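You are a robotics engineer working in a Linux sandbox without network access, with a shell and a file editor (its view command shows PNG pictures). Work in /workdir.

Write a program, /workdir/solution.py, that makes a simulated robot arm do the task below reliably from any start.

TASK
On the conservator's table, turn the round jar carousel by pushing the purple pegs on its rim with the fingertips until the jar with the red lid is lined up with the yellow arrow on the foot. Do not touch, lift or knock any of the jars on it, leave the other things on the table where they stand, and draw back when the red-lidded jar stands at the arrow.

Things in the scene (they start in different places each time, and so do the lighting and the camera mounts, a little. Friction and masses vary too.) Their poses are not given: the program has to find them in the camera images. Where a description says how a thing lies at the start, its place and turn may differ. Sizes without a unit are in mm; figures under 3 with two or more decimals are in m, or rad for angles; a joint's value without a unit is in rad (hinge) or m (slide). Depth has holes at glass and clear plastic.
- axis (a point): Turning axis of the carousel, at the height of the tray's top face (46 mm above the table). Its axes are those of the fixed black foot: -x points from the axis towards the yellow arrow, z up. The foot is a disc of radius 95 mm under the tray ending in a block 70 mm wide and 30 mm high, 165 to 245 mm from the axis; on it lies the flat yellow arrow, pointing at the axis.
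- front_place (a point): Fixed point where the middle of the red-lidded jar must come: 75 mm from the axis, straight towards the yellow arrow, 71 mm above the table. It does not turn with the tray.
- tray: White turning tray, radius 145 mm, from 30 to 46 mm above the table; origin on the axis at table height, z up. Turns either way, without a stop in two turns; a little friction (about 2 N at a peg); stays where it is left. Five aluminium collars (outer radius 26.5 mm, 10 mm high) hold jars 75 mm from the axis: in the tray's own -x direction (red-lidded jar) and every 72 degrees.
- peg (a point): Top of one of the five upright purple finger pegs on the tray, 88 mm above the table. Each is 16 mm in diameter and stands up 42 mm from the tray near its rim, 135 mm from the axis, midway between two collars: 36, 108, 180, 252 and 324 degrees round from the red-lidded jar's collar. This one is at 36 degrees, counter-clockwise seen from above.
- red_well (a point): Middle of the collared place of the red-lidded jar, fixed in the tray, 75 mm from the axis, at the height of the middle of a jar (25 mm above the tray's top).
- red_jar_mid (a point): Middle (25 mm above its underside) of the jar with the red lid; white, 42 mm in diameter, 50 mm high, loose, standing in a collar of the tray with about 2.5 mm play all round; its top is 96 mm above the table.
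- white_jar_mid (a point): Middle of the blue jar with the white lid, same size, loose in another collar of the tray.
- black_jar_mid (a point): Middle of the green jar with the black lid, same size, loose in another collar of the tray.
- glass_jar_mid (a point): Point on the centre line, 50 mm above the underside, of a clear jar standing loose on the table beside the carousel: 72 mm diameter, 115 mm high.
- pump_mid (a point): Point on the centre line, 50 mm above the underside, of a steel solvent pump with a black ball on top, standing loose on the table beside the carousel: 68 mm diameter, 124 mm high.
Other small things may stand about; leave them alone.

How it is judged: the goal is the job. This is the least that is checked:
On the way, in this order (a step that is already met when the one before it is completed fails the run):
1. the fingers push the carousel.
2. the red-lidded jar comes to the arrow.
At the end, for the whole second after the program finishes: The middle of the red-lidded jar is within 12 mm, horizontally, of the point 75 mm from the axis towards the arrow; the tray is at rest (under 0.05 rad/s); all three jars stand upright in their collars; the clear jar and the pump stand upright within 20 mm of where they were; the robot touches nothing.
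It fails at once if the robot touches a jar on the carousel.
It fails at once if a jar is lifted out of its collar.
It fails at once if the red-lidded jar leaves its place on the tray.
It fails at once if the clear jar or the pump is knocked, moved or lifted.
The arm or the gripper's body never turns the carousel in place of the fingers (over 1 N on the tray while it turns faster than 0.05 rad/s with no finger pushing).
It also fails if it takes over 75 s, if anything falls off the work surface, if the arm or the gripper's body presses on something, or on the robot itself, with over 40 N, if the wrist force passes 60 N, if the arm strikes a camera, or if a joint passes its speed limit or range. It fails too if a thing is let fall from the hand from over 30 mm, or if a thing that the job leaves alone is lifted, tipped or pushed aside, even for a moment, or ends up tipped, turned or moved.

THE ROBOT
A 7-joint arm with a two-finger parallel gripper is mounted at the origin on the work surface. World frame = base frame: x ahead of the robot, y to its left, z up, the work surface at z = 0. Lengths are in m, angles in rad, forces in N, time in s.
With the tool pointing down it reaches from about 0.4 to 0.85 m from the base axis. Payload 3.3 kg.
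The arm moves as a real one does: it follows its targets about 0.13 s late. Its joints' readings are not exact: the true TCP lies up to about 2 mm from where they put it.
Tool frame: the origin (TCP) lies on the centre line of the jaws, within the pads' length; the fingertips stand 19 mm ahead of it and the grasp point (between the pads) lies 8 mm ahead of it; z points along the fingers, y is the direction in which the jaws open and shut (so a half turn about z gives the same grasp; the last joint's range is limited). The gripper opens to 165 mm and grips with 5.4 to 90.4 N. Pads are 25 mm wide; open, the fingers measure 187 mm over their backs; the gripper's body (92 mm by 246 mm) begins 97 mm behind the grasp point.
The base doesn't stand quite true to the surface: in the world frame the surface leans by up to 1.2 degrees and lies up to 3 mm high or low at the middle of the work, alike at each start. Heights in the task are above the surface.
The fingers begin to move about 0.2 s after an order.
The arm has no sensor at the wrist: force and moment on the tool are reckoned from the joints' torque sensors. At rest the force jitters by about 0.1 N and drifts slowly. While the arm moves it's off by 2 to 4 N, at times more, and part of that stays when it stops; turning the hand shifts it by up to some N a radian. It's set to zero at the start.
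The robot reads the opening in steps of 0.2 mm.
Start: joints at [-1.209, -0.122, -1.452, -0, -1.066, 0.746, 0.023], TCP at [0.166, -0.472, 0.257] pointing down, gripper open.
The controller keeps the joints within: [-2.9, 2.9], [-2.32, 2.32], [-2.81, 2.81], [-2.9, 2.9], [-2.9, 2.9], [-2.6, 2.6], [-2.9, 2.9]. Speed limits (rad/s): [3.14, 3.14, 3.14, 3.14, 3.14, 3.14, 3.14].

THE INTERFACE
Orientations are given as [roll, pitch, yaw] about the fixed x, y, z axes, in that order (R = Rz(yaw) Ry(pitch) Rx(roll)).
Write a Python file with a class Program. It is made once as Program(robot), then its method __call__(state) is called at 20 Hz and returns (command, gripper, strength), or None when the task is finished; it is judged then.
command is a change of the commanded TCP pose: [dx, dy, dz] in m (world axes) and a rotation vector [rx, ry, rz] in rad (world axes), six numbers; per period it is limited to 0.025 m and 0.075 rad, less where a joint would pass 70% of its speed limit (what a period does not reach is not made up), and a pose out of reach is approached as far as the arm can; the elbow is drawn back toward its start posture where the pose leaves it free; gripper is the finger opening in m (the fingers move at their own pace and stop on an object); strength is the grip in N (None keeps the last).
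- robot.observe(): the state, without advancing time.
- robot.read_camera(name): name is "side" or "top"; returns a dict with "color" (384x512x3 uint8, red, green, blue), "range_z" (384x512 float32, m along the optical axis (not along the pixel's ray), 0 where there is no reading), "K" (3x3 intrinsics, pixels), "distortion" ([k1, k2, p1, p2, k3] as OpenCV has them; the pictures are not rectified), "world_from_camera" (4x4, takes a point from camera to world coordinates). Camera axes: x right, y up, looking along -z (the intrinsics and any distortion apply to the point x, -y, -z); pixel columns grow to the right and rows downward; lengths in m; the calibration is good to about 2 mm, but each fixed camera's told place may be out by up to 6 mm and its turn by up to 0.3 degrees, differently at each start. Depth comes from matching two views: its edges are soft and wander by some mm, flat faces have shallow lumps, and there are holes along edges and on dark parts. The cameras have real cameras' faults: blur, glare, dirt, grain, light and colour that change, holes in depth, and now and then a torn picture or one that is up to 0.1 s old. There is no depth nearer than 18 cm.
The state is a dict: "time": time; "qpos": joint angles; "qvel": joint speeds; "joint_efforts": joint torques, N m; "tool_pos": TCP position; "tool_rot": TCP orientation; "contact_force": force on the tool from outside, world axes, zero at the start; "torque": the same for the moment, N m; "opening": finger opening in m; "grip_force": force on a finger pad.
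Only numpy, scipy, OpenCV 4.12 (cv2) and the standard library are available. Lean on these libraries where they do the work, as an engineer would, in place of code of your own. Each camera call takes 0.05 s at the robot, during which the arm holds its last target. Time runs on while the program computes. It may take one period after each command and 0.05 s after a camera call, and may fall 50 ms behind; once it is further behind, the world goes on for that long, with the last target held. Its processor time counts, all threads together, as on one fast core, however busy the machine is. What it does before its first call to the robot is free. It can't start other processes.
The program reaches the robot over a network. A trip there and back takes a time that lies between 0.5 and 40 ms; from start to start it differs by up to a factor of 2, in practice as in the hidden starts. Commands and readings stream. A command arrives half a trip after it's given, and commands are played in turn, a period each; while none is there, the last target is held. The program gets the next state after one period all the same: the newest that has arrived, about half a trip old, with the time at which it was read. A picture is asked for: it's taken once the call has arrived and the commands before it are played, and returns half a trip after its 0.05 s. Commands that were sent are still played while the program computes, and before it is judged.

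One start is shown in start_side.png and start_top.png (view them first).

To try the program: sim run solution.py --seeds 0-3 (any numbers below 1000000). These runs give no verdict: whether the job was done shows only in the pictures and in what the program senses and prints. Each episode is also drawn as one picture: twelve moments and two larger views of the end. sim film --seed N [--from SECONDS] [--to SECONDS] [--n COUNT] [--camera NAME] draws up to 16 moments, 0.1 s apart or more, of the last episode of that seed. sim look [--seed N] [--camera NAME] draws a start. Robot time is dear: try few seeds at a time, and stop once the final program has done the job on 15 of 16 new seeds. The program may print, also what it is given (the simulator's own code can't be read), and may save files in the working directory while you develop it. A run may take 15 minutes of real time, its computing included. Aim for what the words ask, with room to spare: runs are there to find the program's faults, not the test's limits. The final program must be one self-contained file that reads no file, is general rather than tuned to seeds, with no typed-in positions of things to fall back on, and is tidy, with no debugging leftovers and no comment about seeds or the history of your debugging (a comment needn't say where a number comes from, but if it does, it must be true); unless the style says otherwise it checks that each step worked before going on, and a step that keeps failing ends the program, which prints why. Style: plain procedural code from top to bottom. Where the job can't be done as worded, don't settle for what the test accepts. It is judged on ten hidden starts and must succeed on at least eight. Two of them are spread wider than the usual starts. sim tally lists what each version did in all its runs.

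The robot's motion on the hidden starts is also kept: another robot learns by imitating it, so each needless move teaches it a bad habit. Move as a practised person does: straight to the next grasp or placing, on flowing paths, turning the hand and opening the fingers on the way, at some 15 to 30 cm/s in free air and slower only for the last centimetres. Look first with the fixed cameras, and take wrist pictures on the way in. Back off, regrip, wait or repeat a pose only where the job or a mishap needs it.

View /workdir/start_side.png

View /workdir/start_top.png

```bash
cd /workdir; ls -la; sim --help; sim run --help; sim look --help; sim film --help; nproc
```

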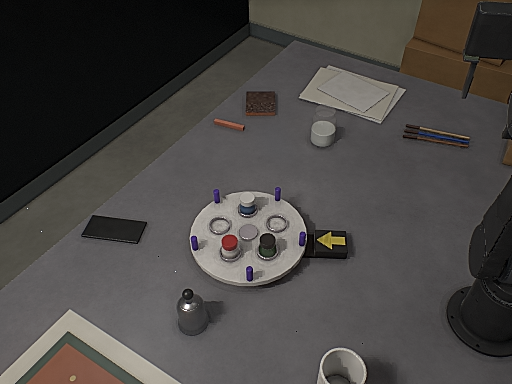

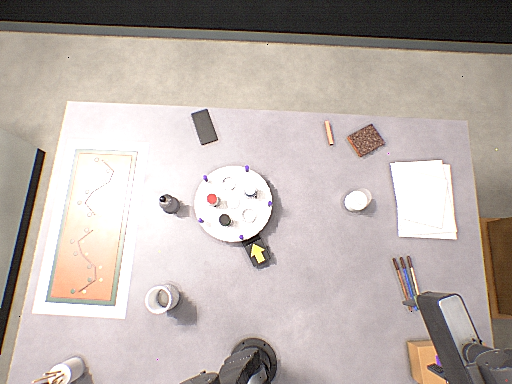

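```text
total 556
drwxr-xr-x  3 agent agent   4096 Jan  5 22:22 .
drwxr-xr-x 23 root  root    4096 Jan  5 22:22 ..
drwxr-xr-x  2 agent agent   4096 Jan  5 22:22 pics
-rw-r--r--  1 agent agent 242048 Jan  1  1970 start_side.png
-rw-r--r--  1 agent agent 308260 Jan  1  1970 start_top.png
usage: sim [-h] {run,look,film,tally} ...

positional arguments:
  {run,look,film,tally}

options:
  -h, --help            show this help message and exit
usage: sim run [-h] [--seeds SEEDS] [--film] program

positional arguments:
  program

options:
  -h, --help     show this help message and exit
  --seeds SEEDS
  --film
usage: sim look [-h] [--seed SEED] [--camera CAMERA]

options:
  -h, --help       show this help message and exit
  --seed SEED
  --camera CAMERA
usage: sim film [-h] [--seed SEED] [--from START] [--to STOP] [--n N]
                [--camera CAMERA]

options:
  -h, --help       show this help message and exit
  --seed SEED
  --from START
  --to STOP
  --n N
  --camera CAMERA
4
```

```bash
cd /workdir; mkdir -p data; cat > grab.py <<'E'
import numpy as np, pickle, time, os
class Program:
    def __init__(s, robot):
        s.r=robot
    def __call__(s, st):
        d={'state':st,'side':[],'top':[]}
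        for i in range(3):
            for n in ('side','top'): d[n].append(s.r.read_camera(n))
        f='data/g_%.6f.pkl'%d['top'][0]['world_from_camera'][0][3]
        pickle.dump(d,open(f,'wb'))
        print('FILE',f)
        print(st)
        for n in ('side','top'): print(n,{k:v for k,v in d[n][0].items() if k not in('color','range_z')})
        return None
E
sim run grab.py --seeds 0-11 > grab.log; head -70 grab.log; grep -E 'FILE|seed' grab.log; ls pics data; python3 -c "import cv2,scipy,matplotlib"
```

```text
seed 0: ran (1.62 s)
  peaks (forces smoothed over 0.04 s; joint_speed as a share of its limit): {'wrist_N': 0.09, 'joint_speed': 0.0}
  printed:
    FILE data/g_0.353271.pkl
    {'time': 0.0, 'qpos': array([-1.21058155, -0.12016797, -1.45441248,  0.00178808, -1.06708811,
            0.74825244,  0.02449799]), 'qvel': array([-9.20424269e-04,  4.14225636e-04, -1.42194148e-03,  2.37511927e-05,
           -3.89927361e-04,  2.03207209e-03,  1.71815903e-04]), 'joint_efforts': array([ 2.44548741e-01, -2.19084353e+01,  2.65116419e+01, -1.07861774e+00,
            2.54634469e+00, -9.20928808e-03,  2.67681474e-02]), 'tool_pos': array([ 0.1653451 , -0.46957102,  0.25494365]), 'tool_rot': array([ 3.14005061, -0.00803221,  1.90694529]), 'contact_force': array([0., 0., 0.]), 'torque': array([-0.00252992, -0.00163645, -0.00380541]), 'grip_force': 0.0, 'opening': 0.16528299999999999}
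    side {'K': array([[480.4 ,   0.  , 265.58],
           [  0.  , 480.4 , 195.02],
           [  0.  ,   0.  ,   1.  ]]), 'distortion': array([0.0734, 0.    , 0.    , 0.    , 0.    ]), 'world_from_camera': array([[-0.82463156,  0.41743294, -0.38174929,  0.12533606],
           [-0.56524063, -0.58177402,  0.58484358,  0.70634779],
           [ 0.02204116,  0.69806069,  0.71569928,  0.94909539],
           [ 0.        ,  0.        ,  0.        ,  1.        ]])}
    top {'K': array([[314.256,   0.   , 257.388],
           [  0.   , 313.776, 194.5  ],
           [  0.   ,   0.   ,   1.   ]]), 'distortion': array([-0.05363,  0.0599 ,  0.00045,  0.00134, -0.0205 ]), 'world_from_camera': array([[-0.02425322,  0.97774055, -0.20841114,  0.35327136],
           [-0.9996413 , -0.02608772, -0.00605778, -0.01652863],
           [-0.01135991,  0.20818946,  0.97802255,  1.19686764],
           [ 0.        ,  0.        ,  0.        ,  1.        ]])}
seed 1: ran (1.62 s)
  peaks (forces smoothed over 0.04 s; joint_speed as a share of its limit): {'wrist_N': 0.09, 'joint_speed': 0.0}
  printed:
    FILE data/g_0.336131.pkl
    {'time': 0.0, 'qpos': array([-1.21055251, -0.12014135, -1.45445299,  0.00175917, -1.0670799 ,
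            0.74832926,  0.02444058]), 'qvel': array([-0.000783  ,  0.00076323,  0.00037103,  0.00083675, -0.00027196,
            0.00131873,  0.00044106]), 'joint_efforts': array([ 2.46530302e-01, -2.18936906e+01,  2.65187302e+01, -1.06106583e+00,
            2.55947907e+00, -3.54629408e-03,  2.65372852e-02]), 'tool_pos': array([ 0.16533297, -0.46953599,  0.25490998]), 'tool_rot': array([ 3.14008153, -0.00816715,  1.90702484]), 'contact_force': array([0., 0., 0.]), 'torque': array([ 0.00375521, -0.00859176,  0.00254196]), 'grip_force': 0.0, 'opening': 0.16528299999999999}
    side {'K': array([[480.4 ,   0.  , 265.58],
           [  0.  , 480.4 , 195.02],
           [  0.  ,   0.  ,   1.  ]]), 'distortion': array([0.0734, 0.    , 0.    , 0.    , 0.    ]), 'world_from_camera': array([[-0.84317493,  0.38376295, -0.37653955,  0.12515227],
           [-0.5376069 , -0.60950637,  0.58264982,  0.7205396 ],
           [-0.00590385,  0.69370598,  0.7202341 ,  0.96365398],
           [ 0.        ,  0.        ,  0.        ,  1.        ]])}
    top {'K': array([[314.256,   0.   , 257.388],
           [  0.   , 313.776, 194.5  ],
           [  0.   ,   0.   ,   1.   ]]), 'distortion': array([-0.05363,  0.0599 ,  0.00045,  0.00134, -0.0205 ]), 'world_from_camera': array([[-0.03876974,  0.97563363, -0.21595353,  0.33613144],
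           [-0.99907221, -0.04190239, -0.0099448 , -0.00615722],
           [-0.01875145,  0.21536761,  0.976353  ,  1.21832446],
           [ 0.        ,  0.        ,  0.        ,  1.        ]])}
seed 2: ran (1.62 s)
  peaks (forces smoothed over 0.04 s; joint_speed as a share of its limit): {'wrist_N': 0.09, 'joint_speed': 0.0}
  printed:
    FILE data/g_0.347652.pkl
    {'time': 0.0, 'qpos': array([-1.21051341, -0.12014036, -1.45443431,  0.00178537, -1.0671115 ,
            0.74835256,  0.02445994]), 'qvel': array([ 6.05176877e-04,  1.13819309e-03, -8.04486783e-05, -6.61373030e-04,
           -3.87973127e-04,  8.39215377e-04,  1.50557016e-04]), 'joint_efforts': array([ 2.44282741e-01, -2.19072246e+01,  2.64966931e+01, -1.07877857e+00,
            2.55038416e+00, -8.20858695e-03,  1.08194339e-02]), 'tool_pos': array([ 0.16535705, -0.46951016,  0.25491635]), 'tool_rot': array([ 3.14005714, -0.008205  ,  1.90705101]), 'contact_force': array([0., 0., 0.]), 'torque': array([ 0.00094574,  0.00493398, -0.00268723]), 'grip_force': 0.0, 'opening': 0.16528299999999999}
    side {'K': array([[480.4 ,   0.  , 265.58],
           [  0.  , 480.4 , 195.02],
           [  0.  ,   0.  ,   1.  ]]), 'distortion': array([0.0734, 0.    , 0.    , 0.    , 0.    ]), 'world_from_camera': array([[-0.82831743,  0.40795627, -0.3840077 ,  0.12180124],
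           [-0.56016064, -0.59019125,  0.5812868 ,  0.72426453],
           [ 0.01050162,  0.69659599,  0.71738675,  0.98550779],
           [ 0.        ,  0.        ,  0.        ,  1.        ]])}
    top {'K': array([[314.256,   0.   , 257.388],
           [  0.   , 313.776, 194.5  ],
           [  0.   ,   0.   ,   1.   ]]), 'distortion': array([-0.05363,  0.0599 ,  0.00045,  0.00134, -0.0205 ]), 'world_from_camera': array([[-0.09601696,  0.97265831, -0.21146289,  0.34765195],
           [-0.99536653, -0.09491672,  0.01537162,  0.01074802],
           [-0.00512003,  0.21195902,  0.97726514,  1.22359643],
           [ 0.        ,  0.        ,  0.        ,  1.        ]])}
seed 3: ran (1.62 s)
  peaks (forces smoothed over 0.04 s; joint_speed as a share of its limit): {'wrist_N': 0.09, 'joint_speed': 0.0}
  printed:
    FILE data/g_0.360694.pkl
    {'time': 0.0, 'qpos': array([-1.21054158, -0.12014558, -1.45446332,  0.00178207, -1.06704081,
            0.74831396,  0.02446909]), 'qvel': array([ 1.14628216e-04,  1.32366852e-03, -8.29095856e-04, -4.42564235e-04,
           -8.43274690e-04,  3.35812843e-05,  2.80033586e-05]), 'joint_efforts': array([ 2.59252445e-01, -2.19009281e+01,  2.65043911e+01, -1.09224420e+00,
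            2.55000082e+00,  3.49601175e-04,  2.96145651e-02]), 'tool_pos': array([ 0.16535503, -0.46954891,  0.25490946]), 'tool_rot': array([ 3.14005832, -0.00811945,  1.90701271]), 'contact_force': array([0., 0., 0.]), 'torque': array([-0.00249926, -0.00347442, -0.00531299]), 'grip_force': 0.0, 'opening': 0.16528299999999999}
    side {'K': array([[480.4 ,   0.  , 265.58],
           [  0.  , 480.4 , 195.02],
seed 0: ran (1.62 s)
    FILE data/g_0.353271.pkl
seed 1: ran (1.62 s)
    FILE data/g_0.336131.pkl
seed 2: ran (1.62 s)
    FILE data/g_0.347652.pkl
seed 3: ran (1.62 s)
    FILE data/g_0.360694.pkl
seed 4: ran (1.62 s)
    FILE data/g_0.337245.pkl
seed 5: ran (1.62 s)
    FILE data/g_0.345930.pkl
seed 6: ran (1.62 s)
    FILE data/g_0.373132.pkl
seed 7: ran (1.62 s)
    FILE data/g_0.332652.pkl
seed 8: ran (1.62 s)
    FILE data/g_0.368009.pkl
seed 9: ran (1.62 s)
    FILE data/g_0.346577.pkl
seed 10: ran (1.62 s)
    FILE data/g_0.373109.pkl
seed 11: ran (1.62 s)
    FILE data/g_0.343273.pkl
data:
g_0.332652.pkl
g_0.336131.pkl
g_0.337245.pkl
g_0.343273.pkl
g_0.345930.pkl
g_0.346577.pkl
g_0.347652.pkl
g_0.353271.pkl
g_0.360694.pkl
g_0.368009.pkl
g_0.373109.pkl
g_0.373132.pkl

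pics:
Traceback (most recent call last):
  File "<string>", line 1, in <module>
    import cv2,scipy,matplotlib
ModuleNotFoundError: No module named 'matplotlib'
```

```bash
cd /workdir; i=0; for f in $(grep FILE grab.log | awk '{print $2}'); do mv $f data/s$i.pkl; i=$((i+1)); done; tail -5 grab.log
cat > m.py <<'E'
import pickle,cv2,numpy as np
for n in('top','side'):
    im=[pickle.load(open(f'data/s{i}.pkl','rb'))[n][0]['color'][...,::-1] for i in range(12)]
    cv2.imwrite(f'pics/m_{n}.png',np.vstack([np.hstack(im[i:i+3]) for i in range(0,12,3)]))
E
python3 m.py
```

View /workdir/pics/m_top.png

View /workdir/pics/m_side.png

```text
           [  0.   ,   0.   ,   1.   ]]), 'distortion': array([-0.05363,  0.0599 ,  0.00045,  0.00134, -0.0205 ]), 'world_from_camera': array([[ 0.0558688 ,  0.97687071, -0.20640325,  0.3432731 ],
           [-0.99837101,  0.05226148, -0.02289248, -0.01439883],
           [-0.01157606,  0.207346  ,  0.97819918,  1.22868007],
           [ 0.        ,  0.        ,  0.        ,  1.        ]])}
12 run
```

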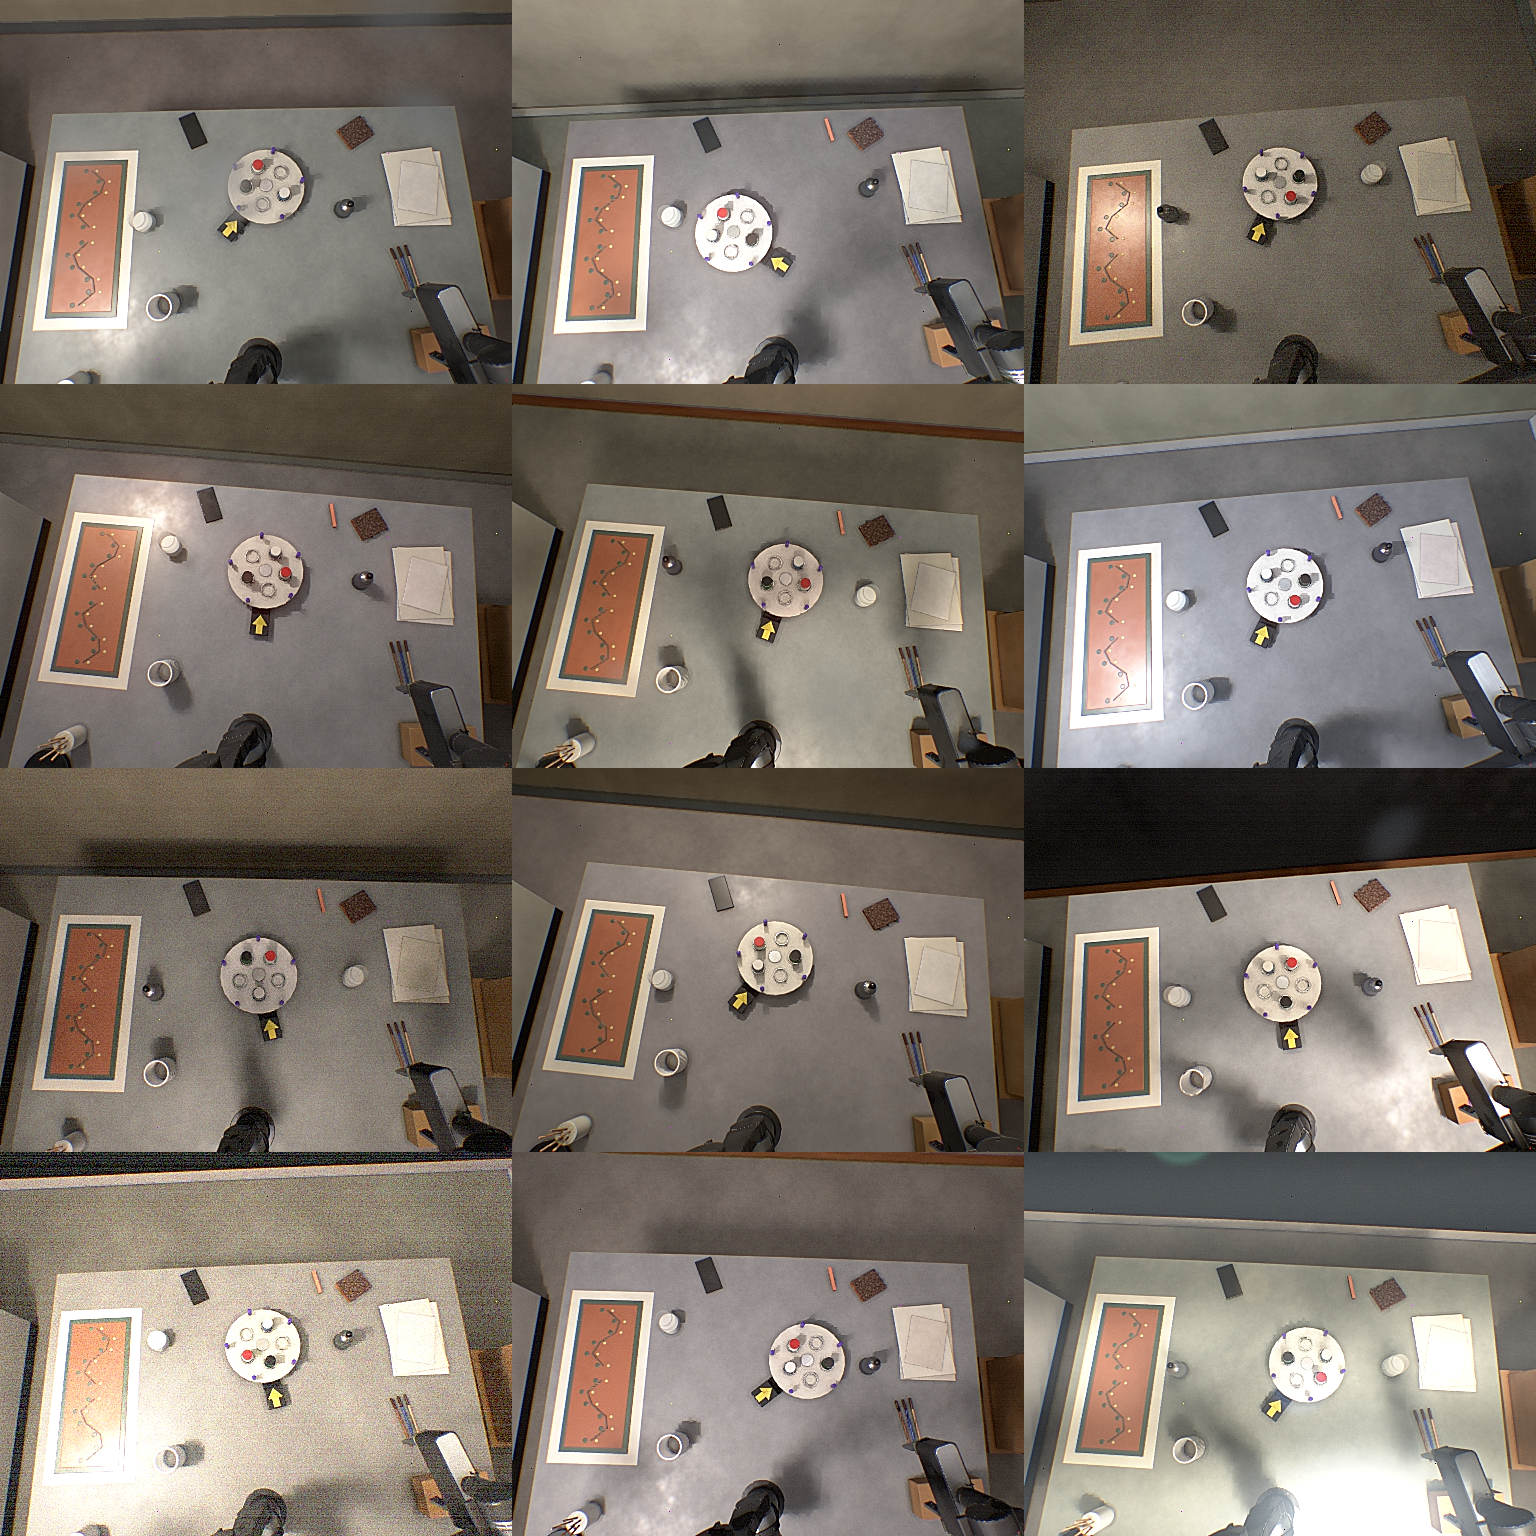

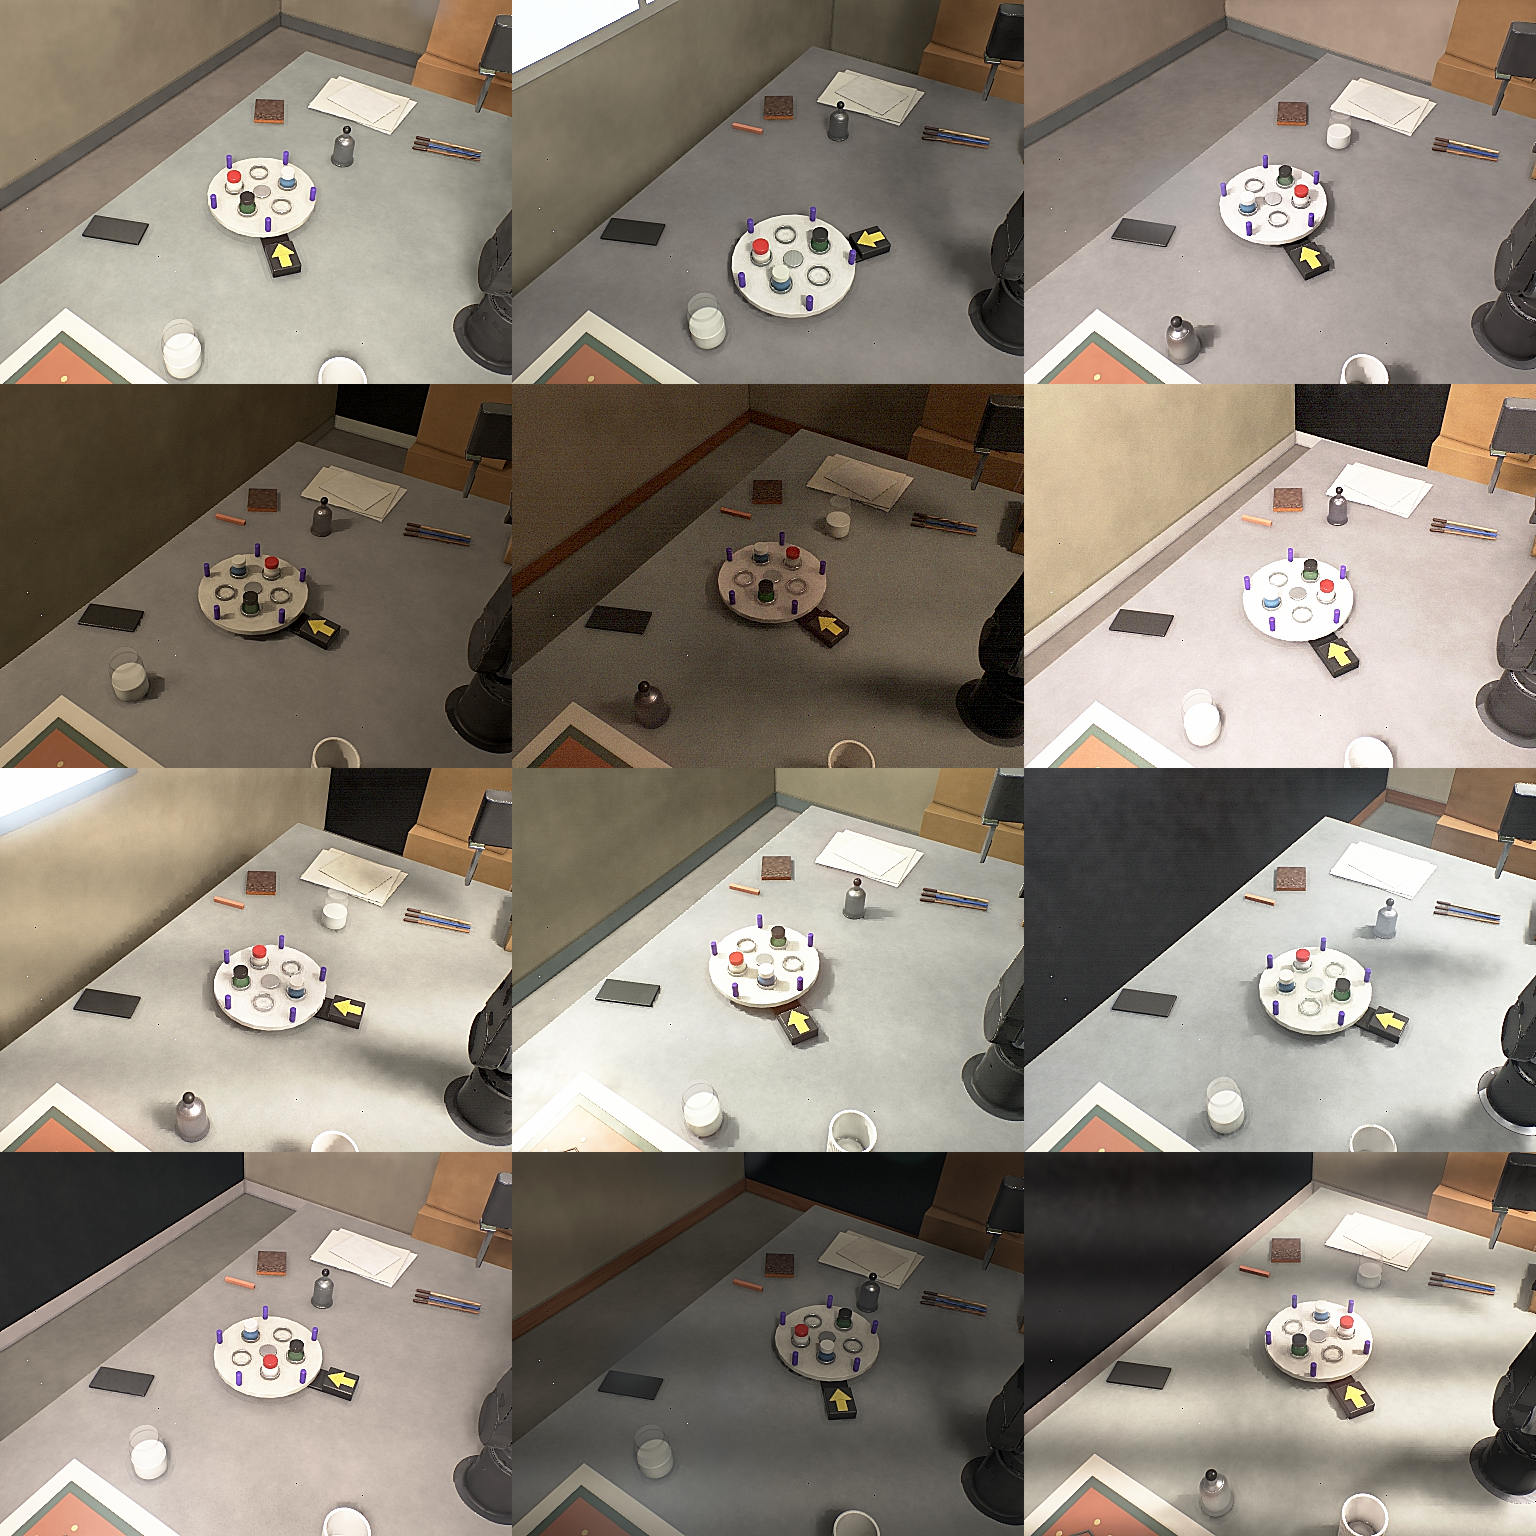

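```bash
cd /workdir; cat > m2.py <<'E'
import pickle,cv2,numpy as np
def cloud(f):
    h,w=f['range_z'].shape
    uv=np.mgrid[:h,:w][::-1].reshape(2,-1).T.astype(np.float32)
    n=cv2.undistortPoints(uv[:,None],f['K'],f['distortion'])[:,0]
    d=np.c_[n[:,0],-n[:,1],-np.ones(len(n))]
    T=f['world_from_camera']
    return ((d*f['range_z'].reshape(-1,1))@T[:3,:3].T+T[:3,3]).reshape(h,w,3)
rows=[]
for i in range(12):
    d=pickle.load(open(f'data/s{i}.pkl','rb'))
    r=[]
    for n in('top','side'):
        f=d[n][0];P=cloud(f)
        m=(f['range_z']>0)&(abs(P[...,2])<.04)&(P[...,0]>.2)&(P[...,0]<.9)&(abs(P[...,1])<.5)
        p=P[m]
        for t in(.015,.008,.005,.005):
            A=np.c_[p[:,0]-.6,p[:,1],np.ones(len(p))];c=np.linalg.lstsq(A,p[:,2],rcond=None)[0];e=p[:,2]-A@c;p=p[abs(e)<t]
        print(i,n,(c*1000).round(1),e.std().round(4),end=' | ')
        H=P[...,2]-(c[0]*(P[...,0]-.6)+c[1]*P[...,1]+c[2])
        v=cv2.applyColorMap(np.clip((H+.01)/.14*255,0,255).astype(np.uint8),cv2.COLORMAP_JET);v[f['range_z']==0]=0
        sl=np.s_[130:280,140:390] if n=='top' else np.s_[140:290,140:390]
        r+=[f['color'][...,::-1][sl],v[sl]]
    print()
    if i in(1,4,9,10): rows.append(np.hstack(r))
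cv2.imwrite('pics/z.png',cv2.resize(np.vstack(rows),None,fx=2,fy=2,interpolation=cv2.INTER_NEAREST))
E
python3 m2.py; sim look --seed 1; sim look --seed 1 --camera x; sim film --seed 1 --n 2
```

View /workdir/pics/z.png

```text
0 top [-16.8  10.4  -2.1] 0.0025 | 0 side [-21.6  12.   -9.3] 0.0023 | 
1 top [-18.   14.8   3.6] 0.0025 | 1 side [-19.3   9.5  -1.6] 0.0023 | 
2 top [-13.2  10.5   2. ] 0.0025 | 2 side [-12.2  11.4  -3.8] 0.0024 | 
3 top [-16.9   6.5   9.7] 0.0025 | 3 side [-15.3   5.1   2.5] 0.0023 | 
4 top [-17.9  10.   -0. ] 0.0025 | 4 side [-17.8  11.7  -7.2] 0.0023 | 
5 top [-17.1  10.3  -2.2] 0.0025 | 5 side [-16.   12.6  -0.7] 0.0023 | 
6 top [-16.1   5.1   5.9] 0.0025 | 6 side [-12.9   8.4  -1.2] 0.0023 | 
7 top [-13.    8.9   0.5] 0.0025 | 7 side [-17.9  10.    0.6] 0.0023 | 
8 top [-16.6   9.7   2.3] 0.0025 | 8 side [-19.3   7.1   0.5] 0.0023 | 
9 top [-16.3   9.6   1.8] 0.0025 | 9 side [-18.7  13.8  -7. ] 0.0023 | 
10 top [-19.   13.4  -2.6] 0.0025 | 10 side [-18.4  13.1  -1.4] 0.0024 | 
11 top [-20.4   8.5   1.5] 0.0025 | 11 side [-18.2  11.3   4.7] 0.0023 | 
picture: /workdir/pics/look_1.png
picture: /workdir/pics/part_0_1.png
refused: cameras: side, top
```

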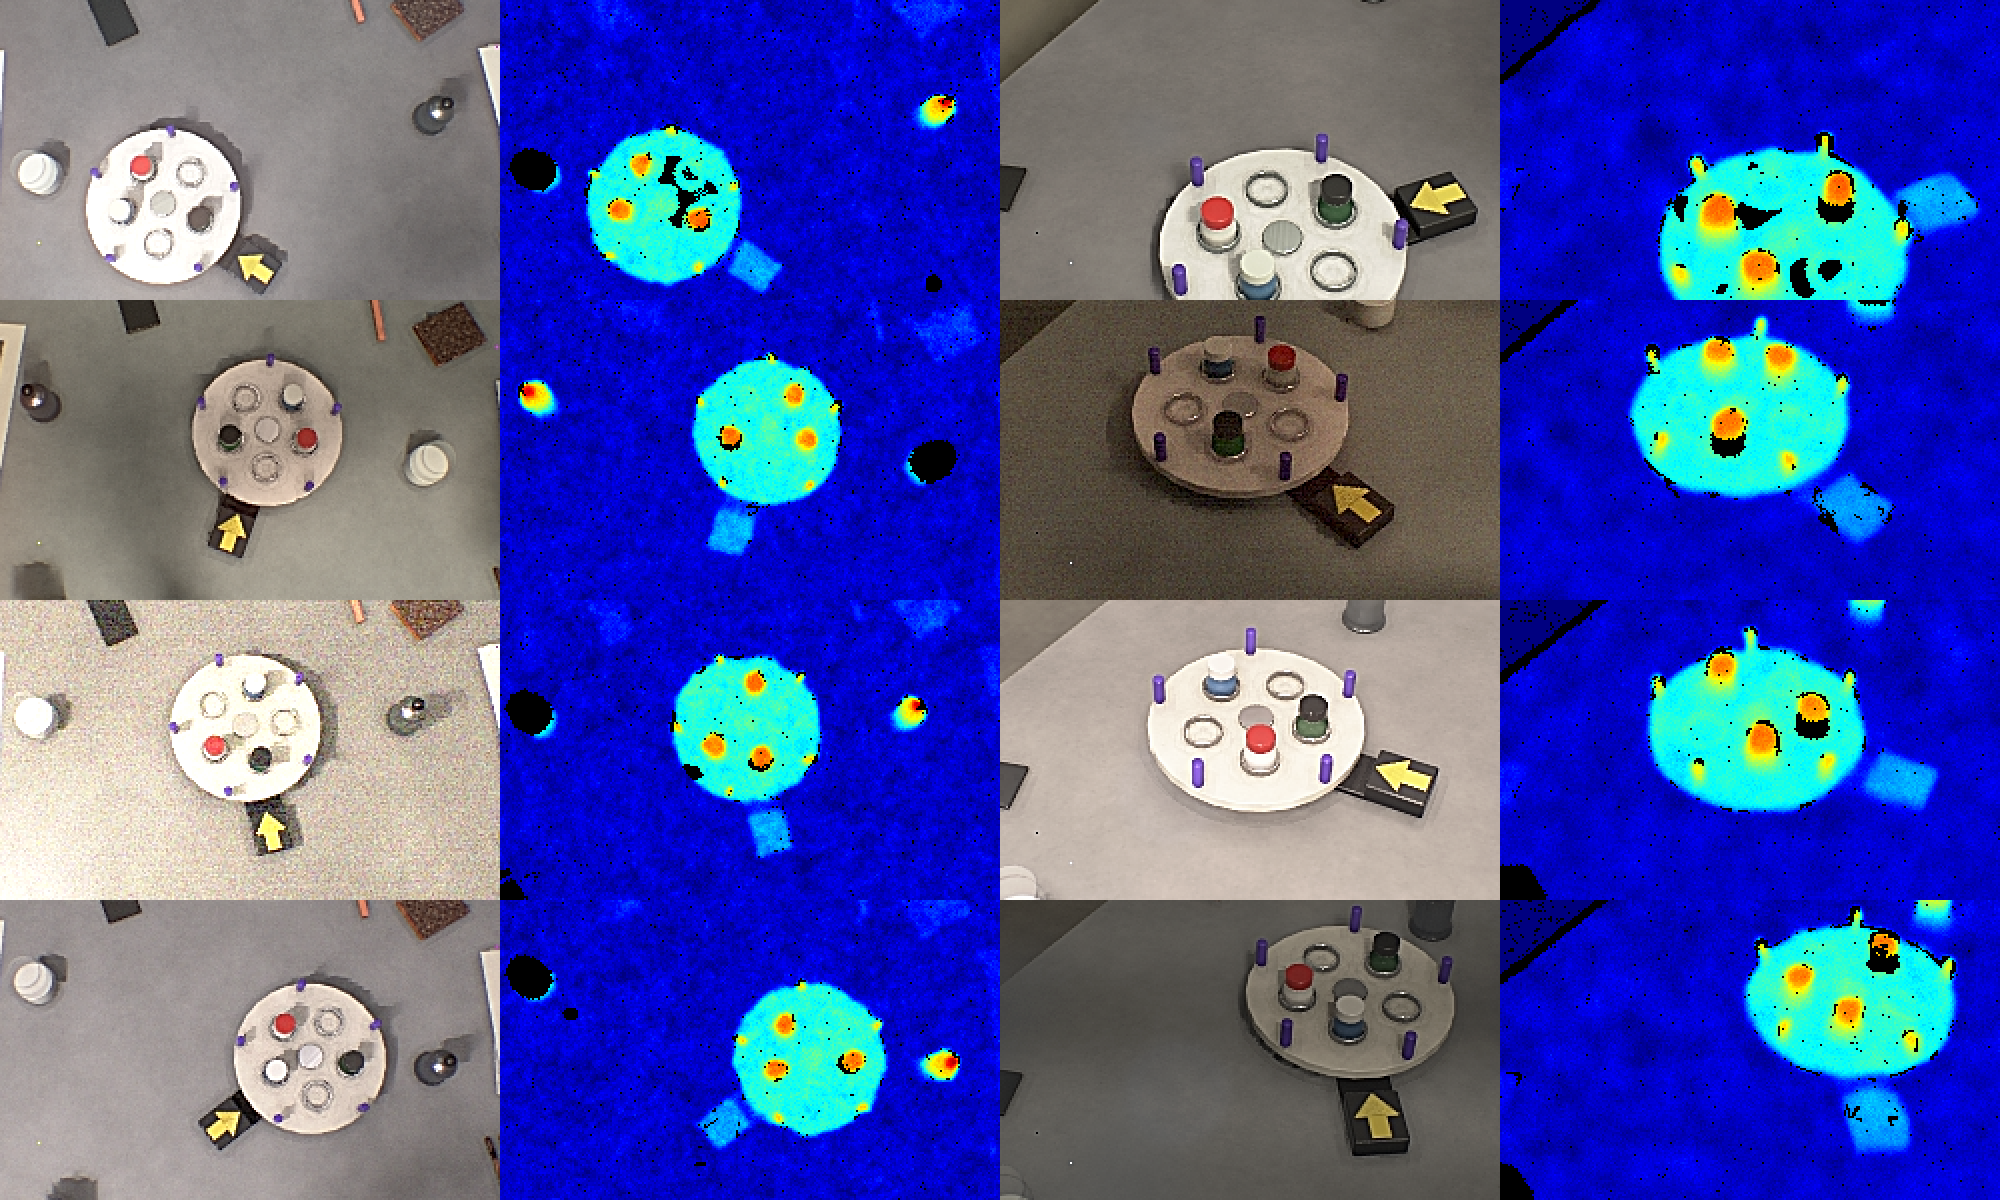

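View /workdir/pics/look_1.png

View /workdir/pics/part_0_1.png

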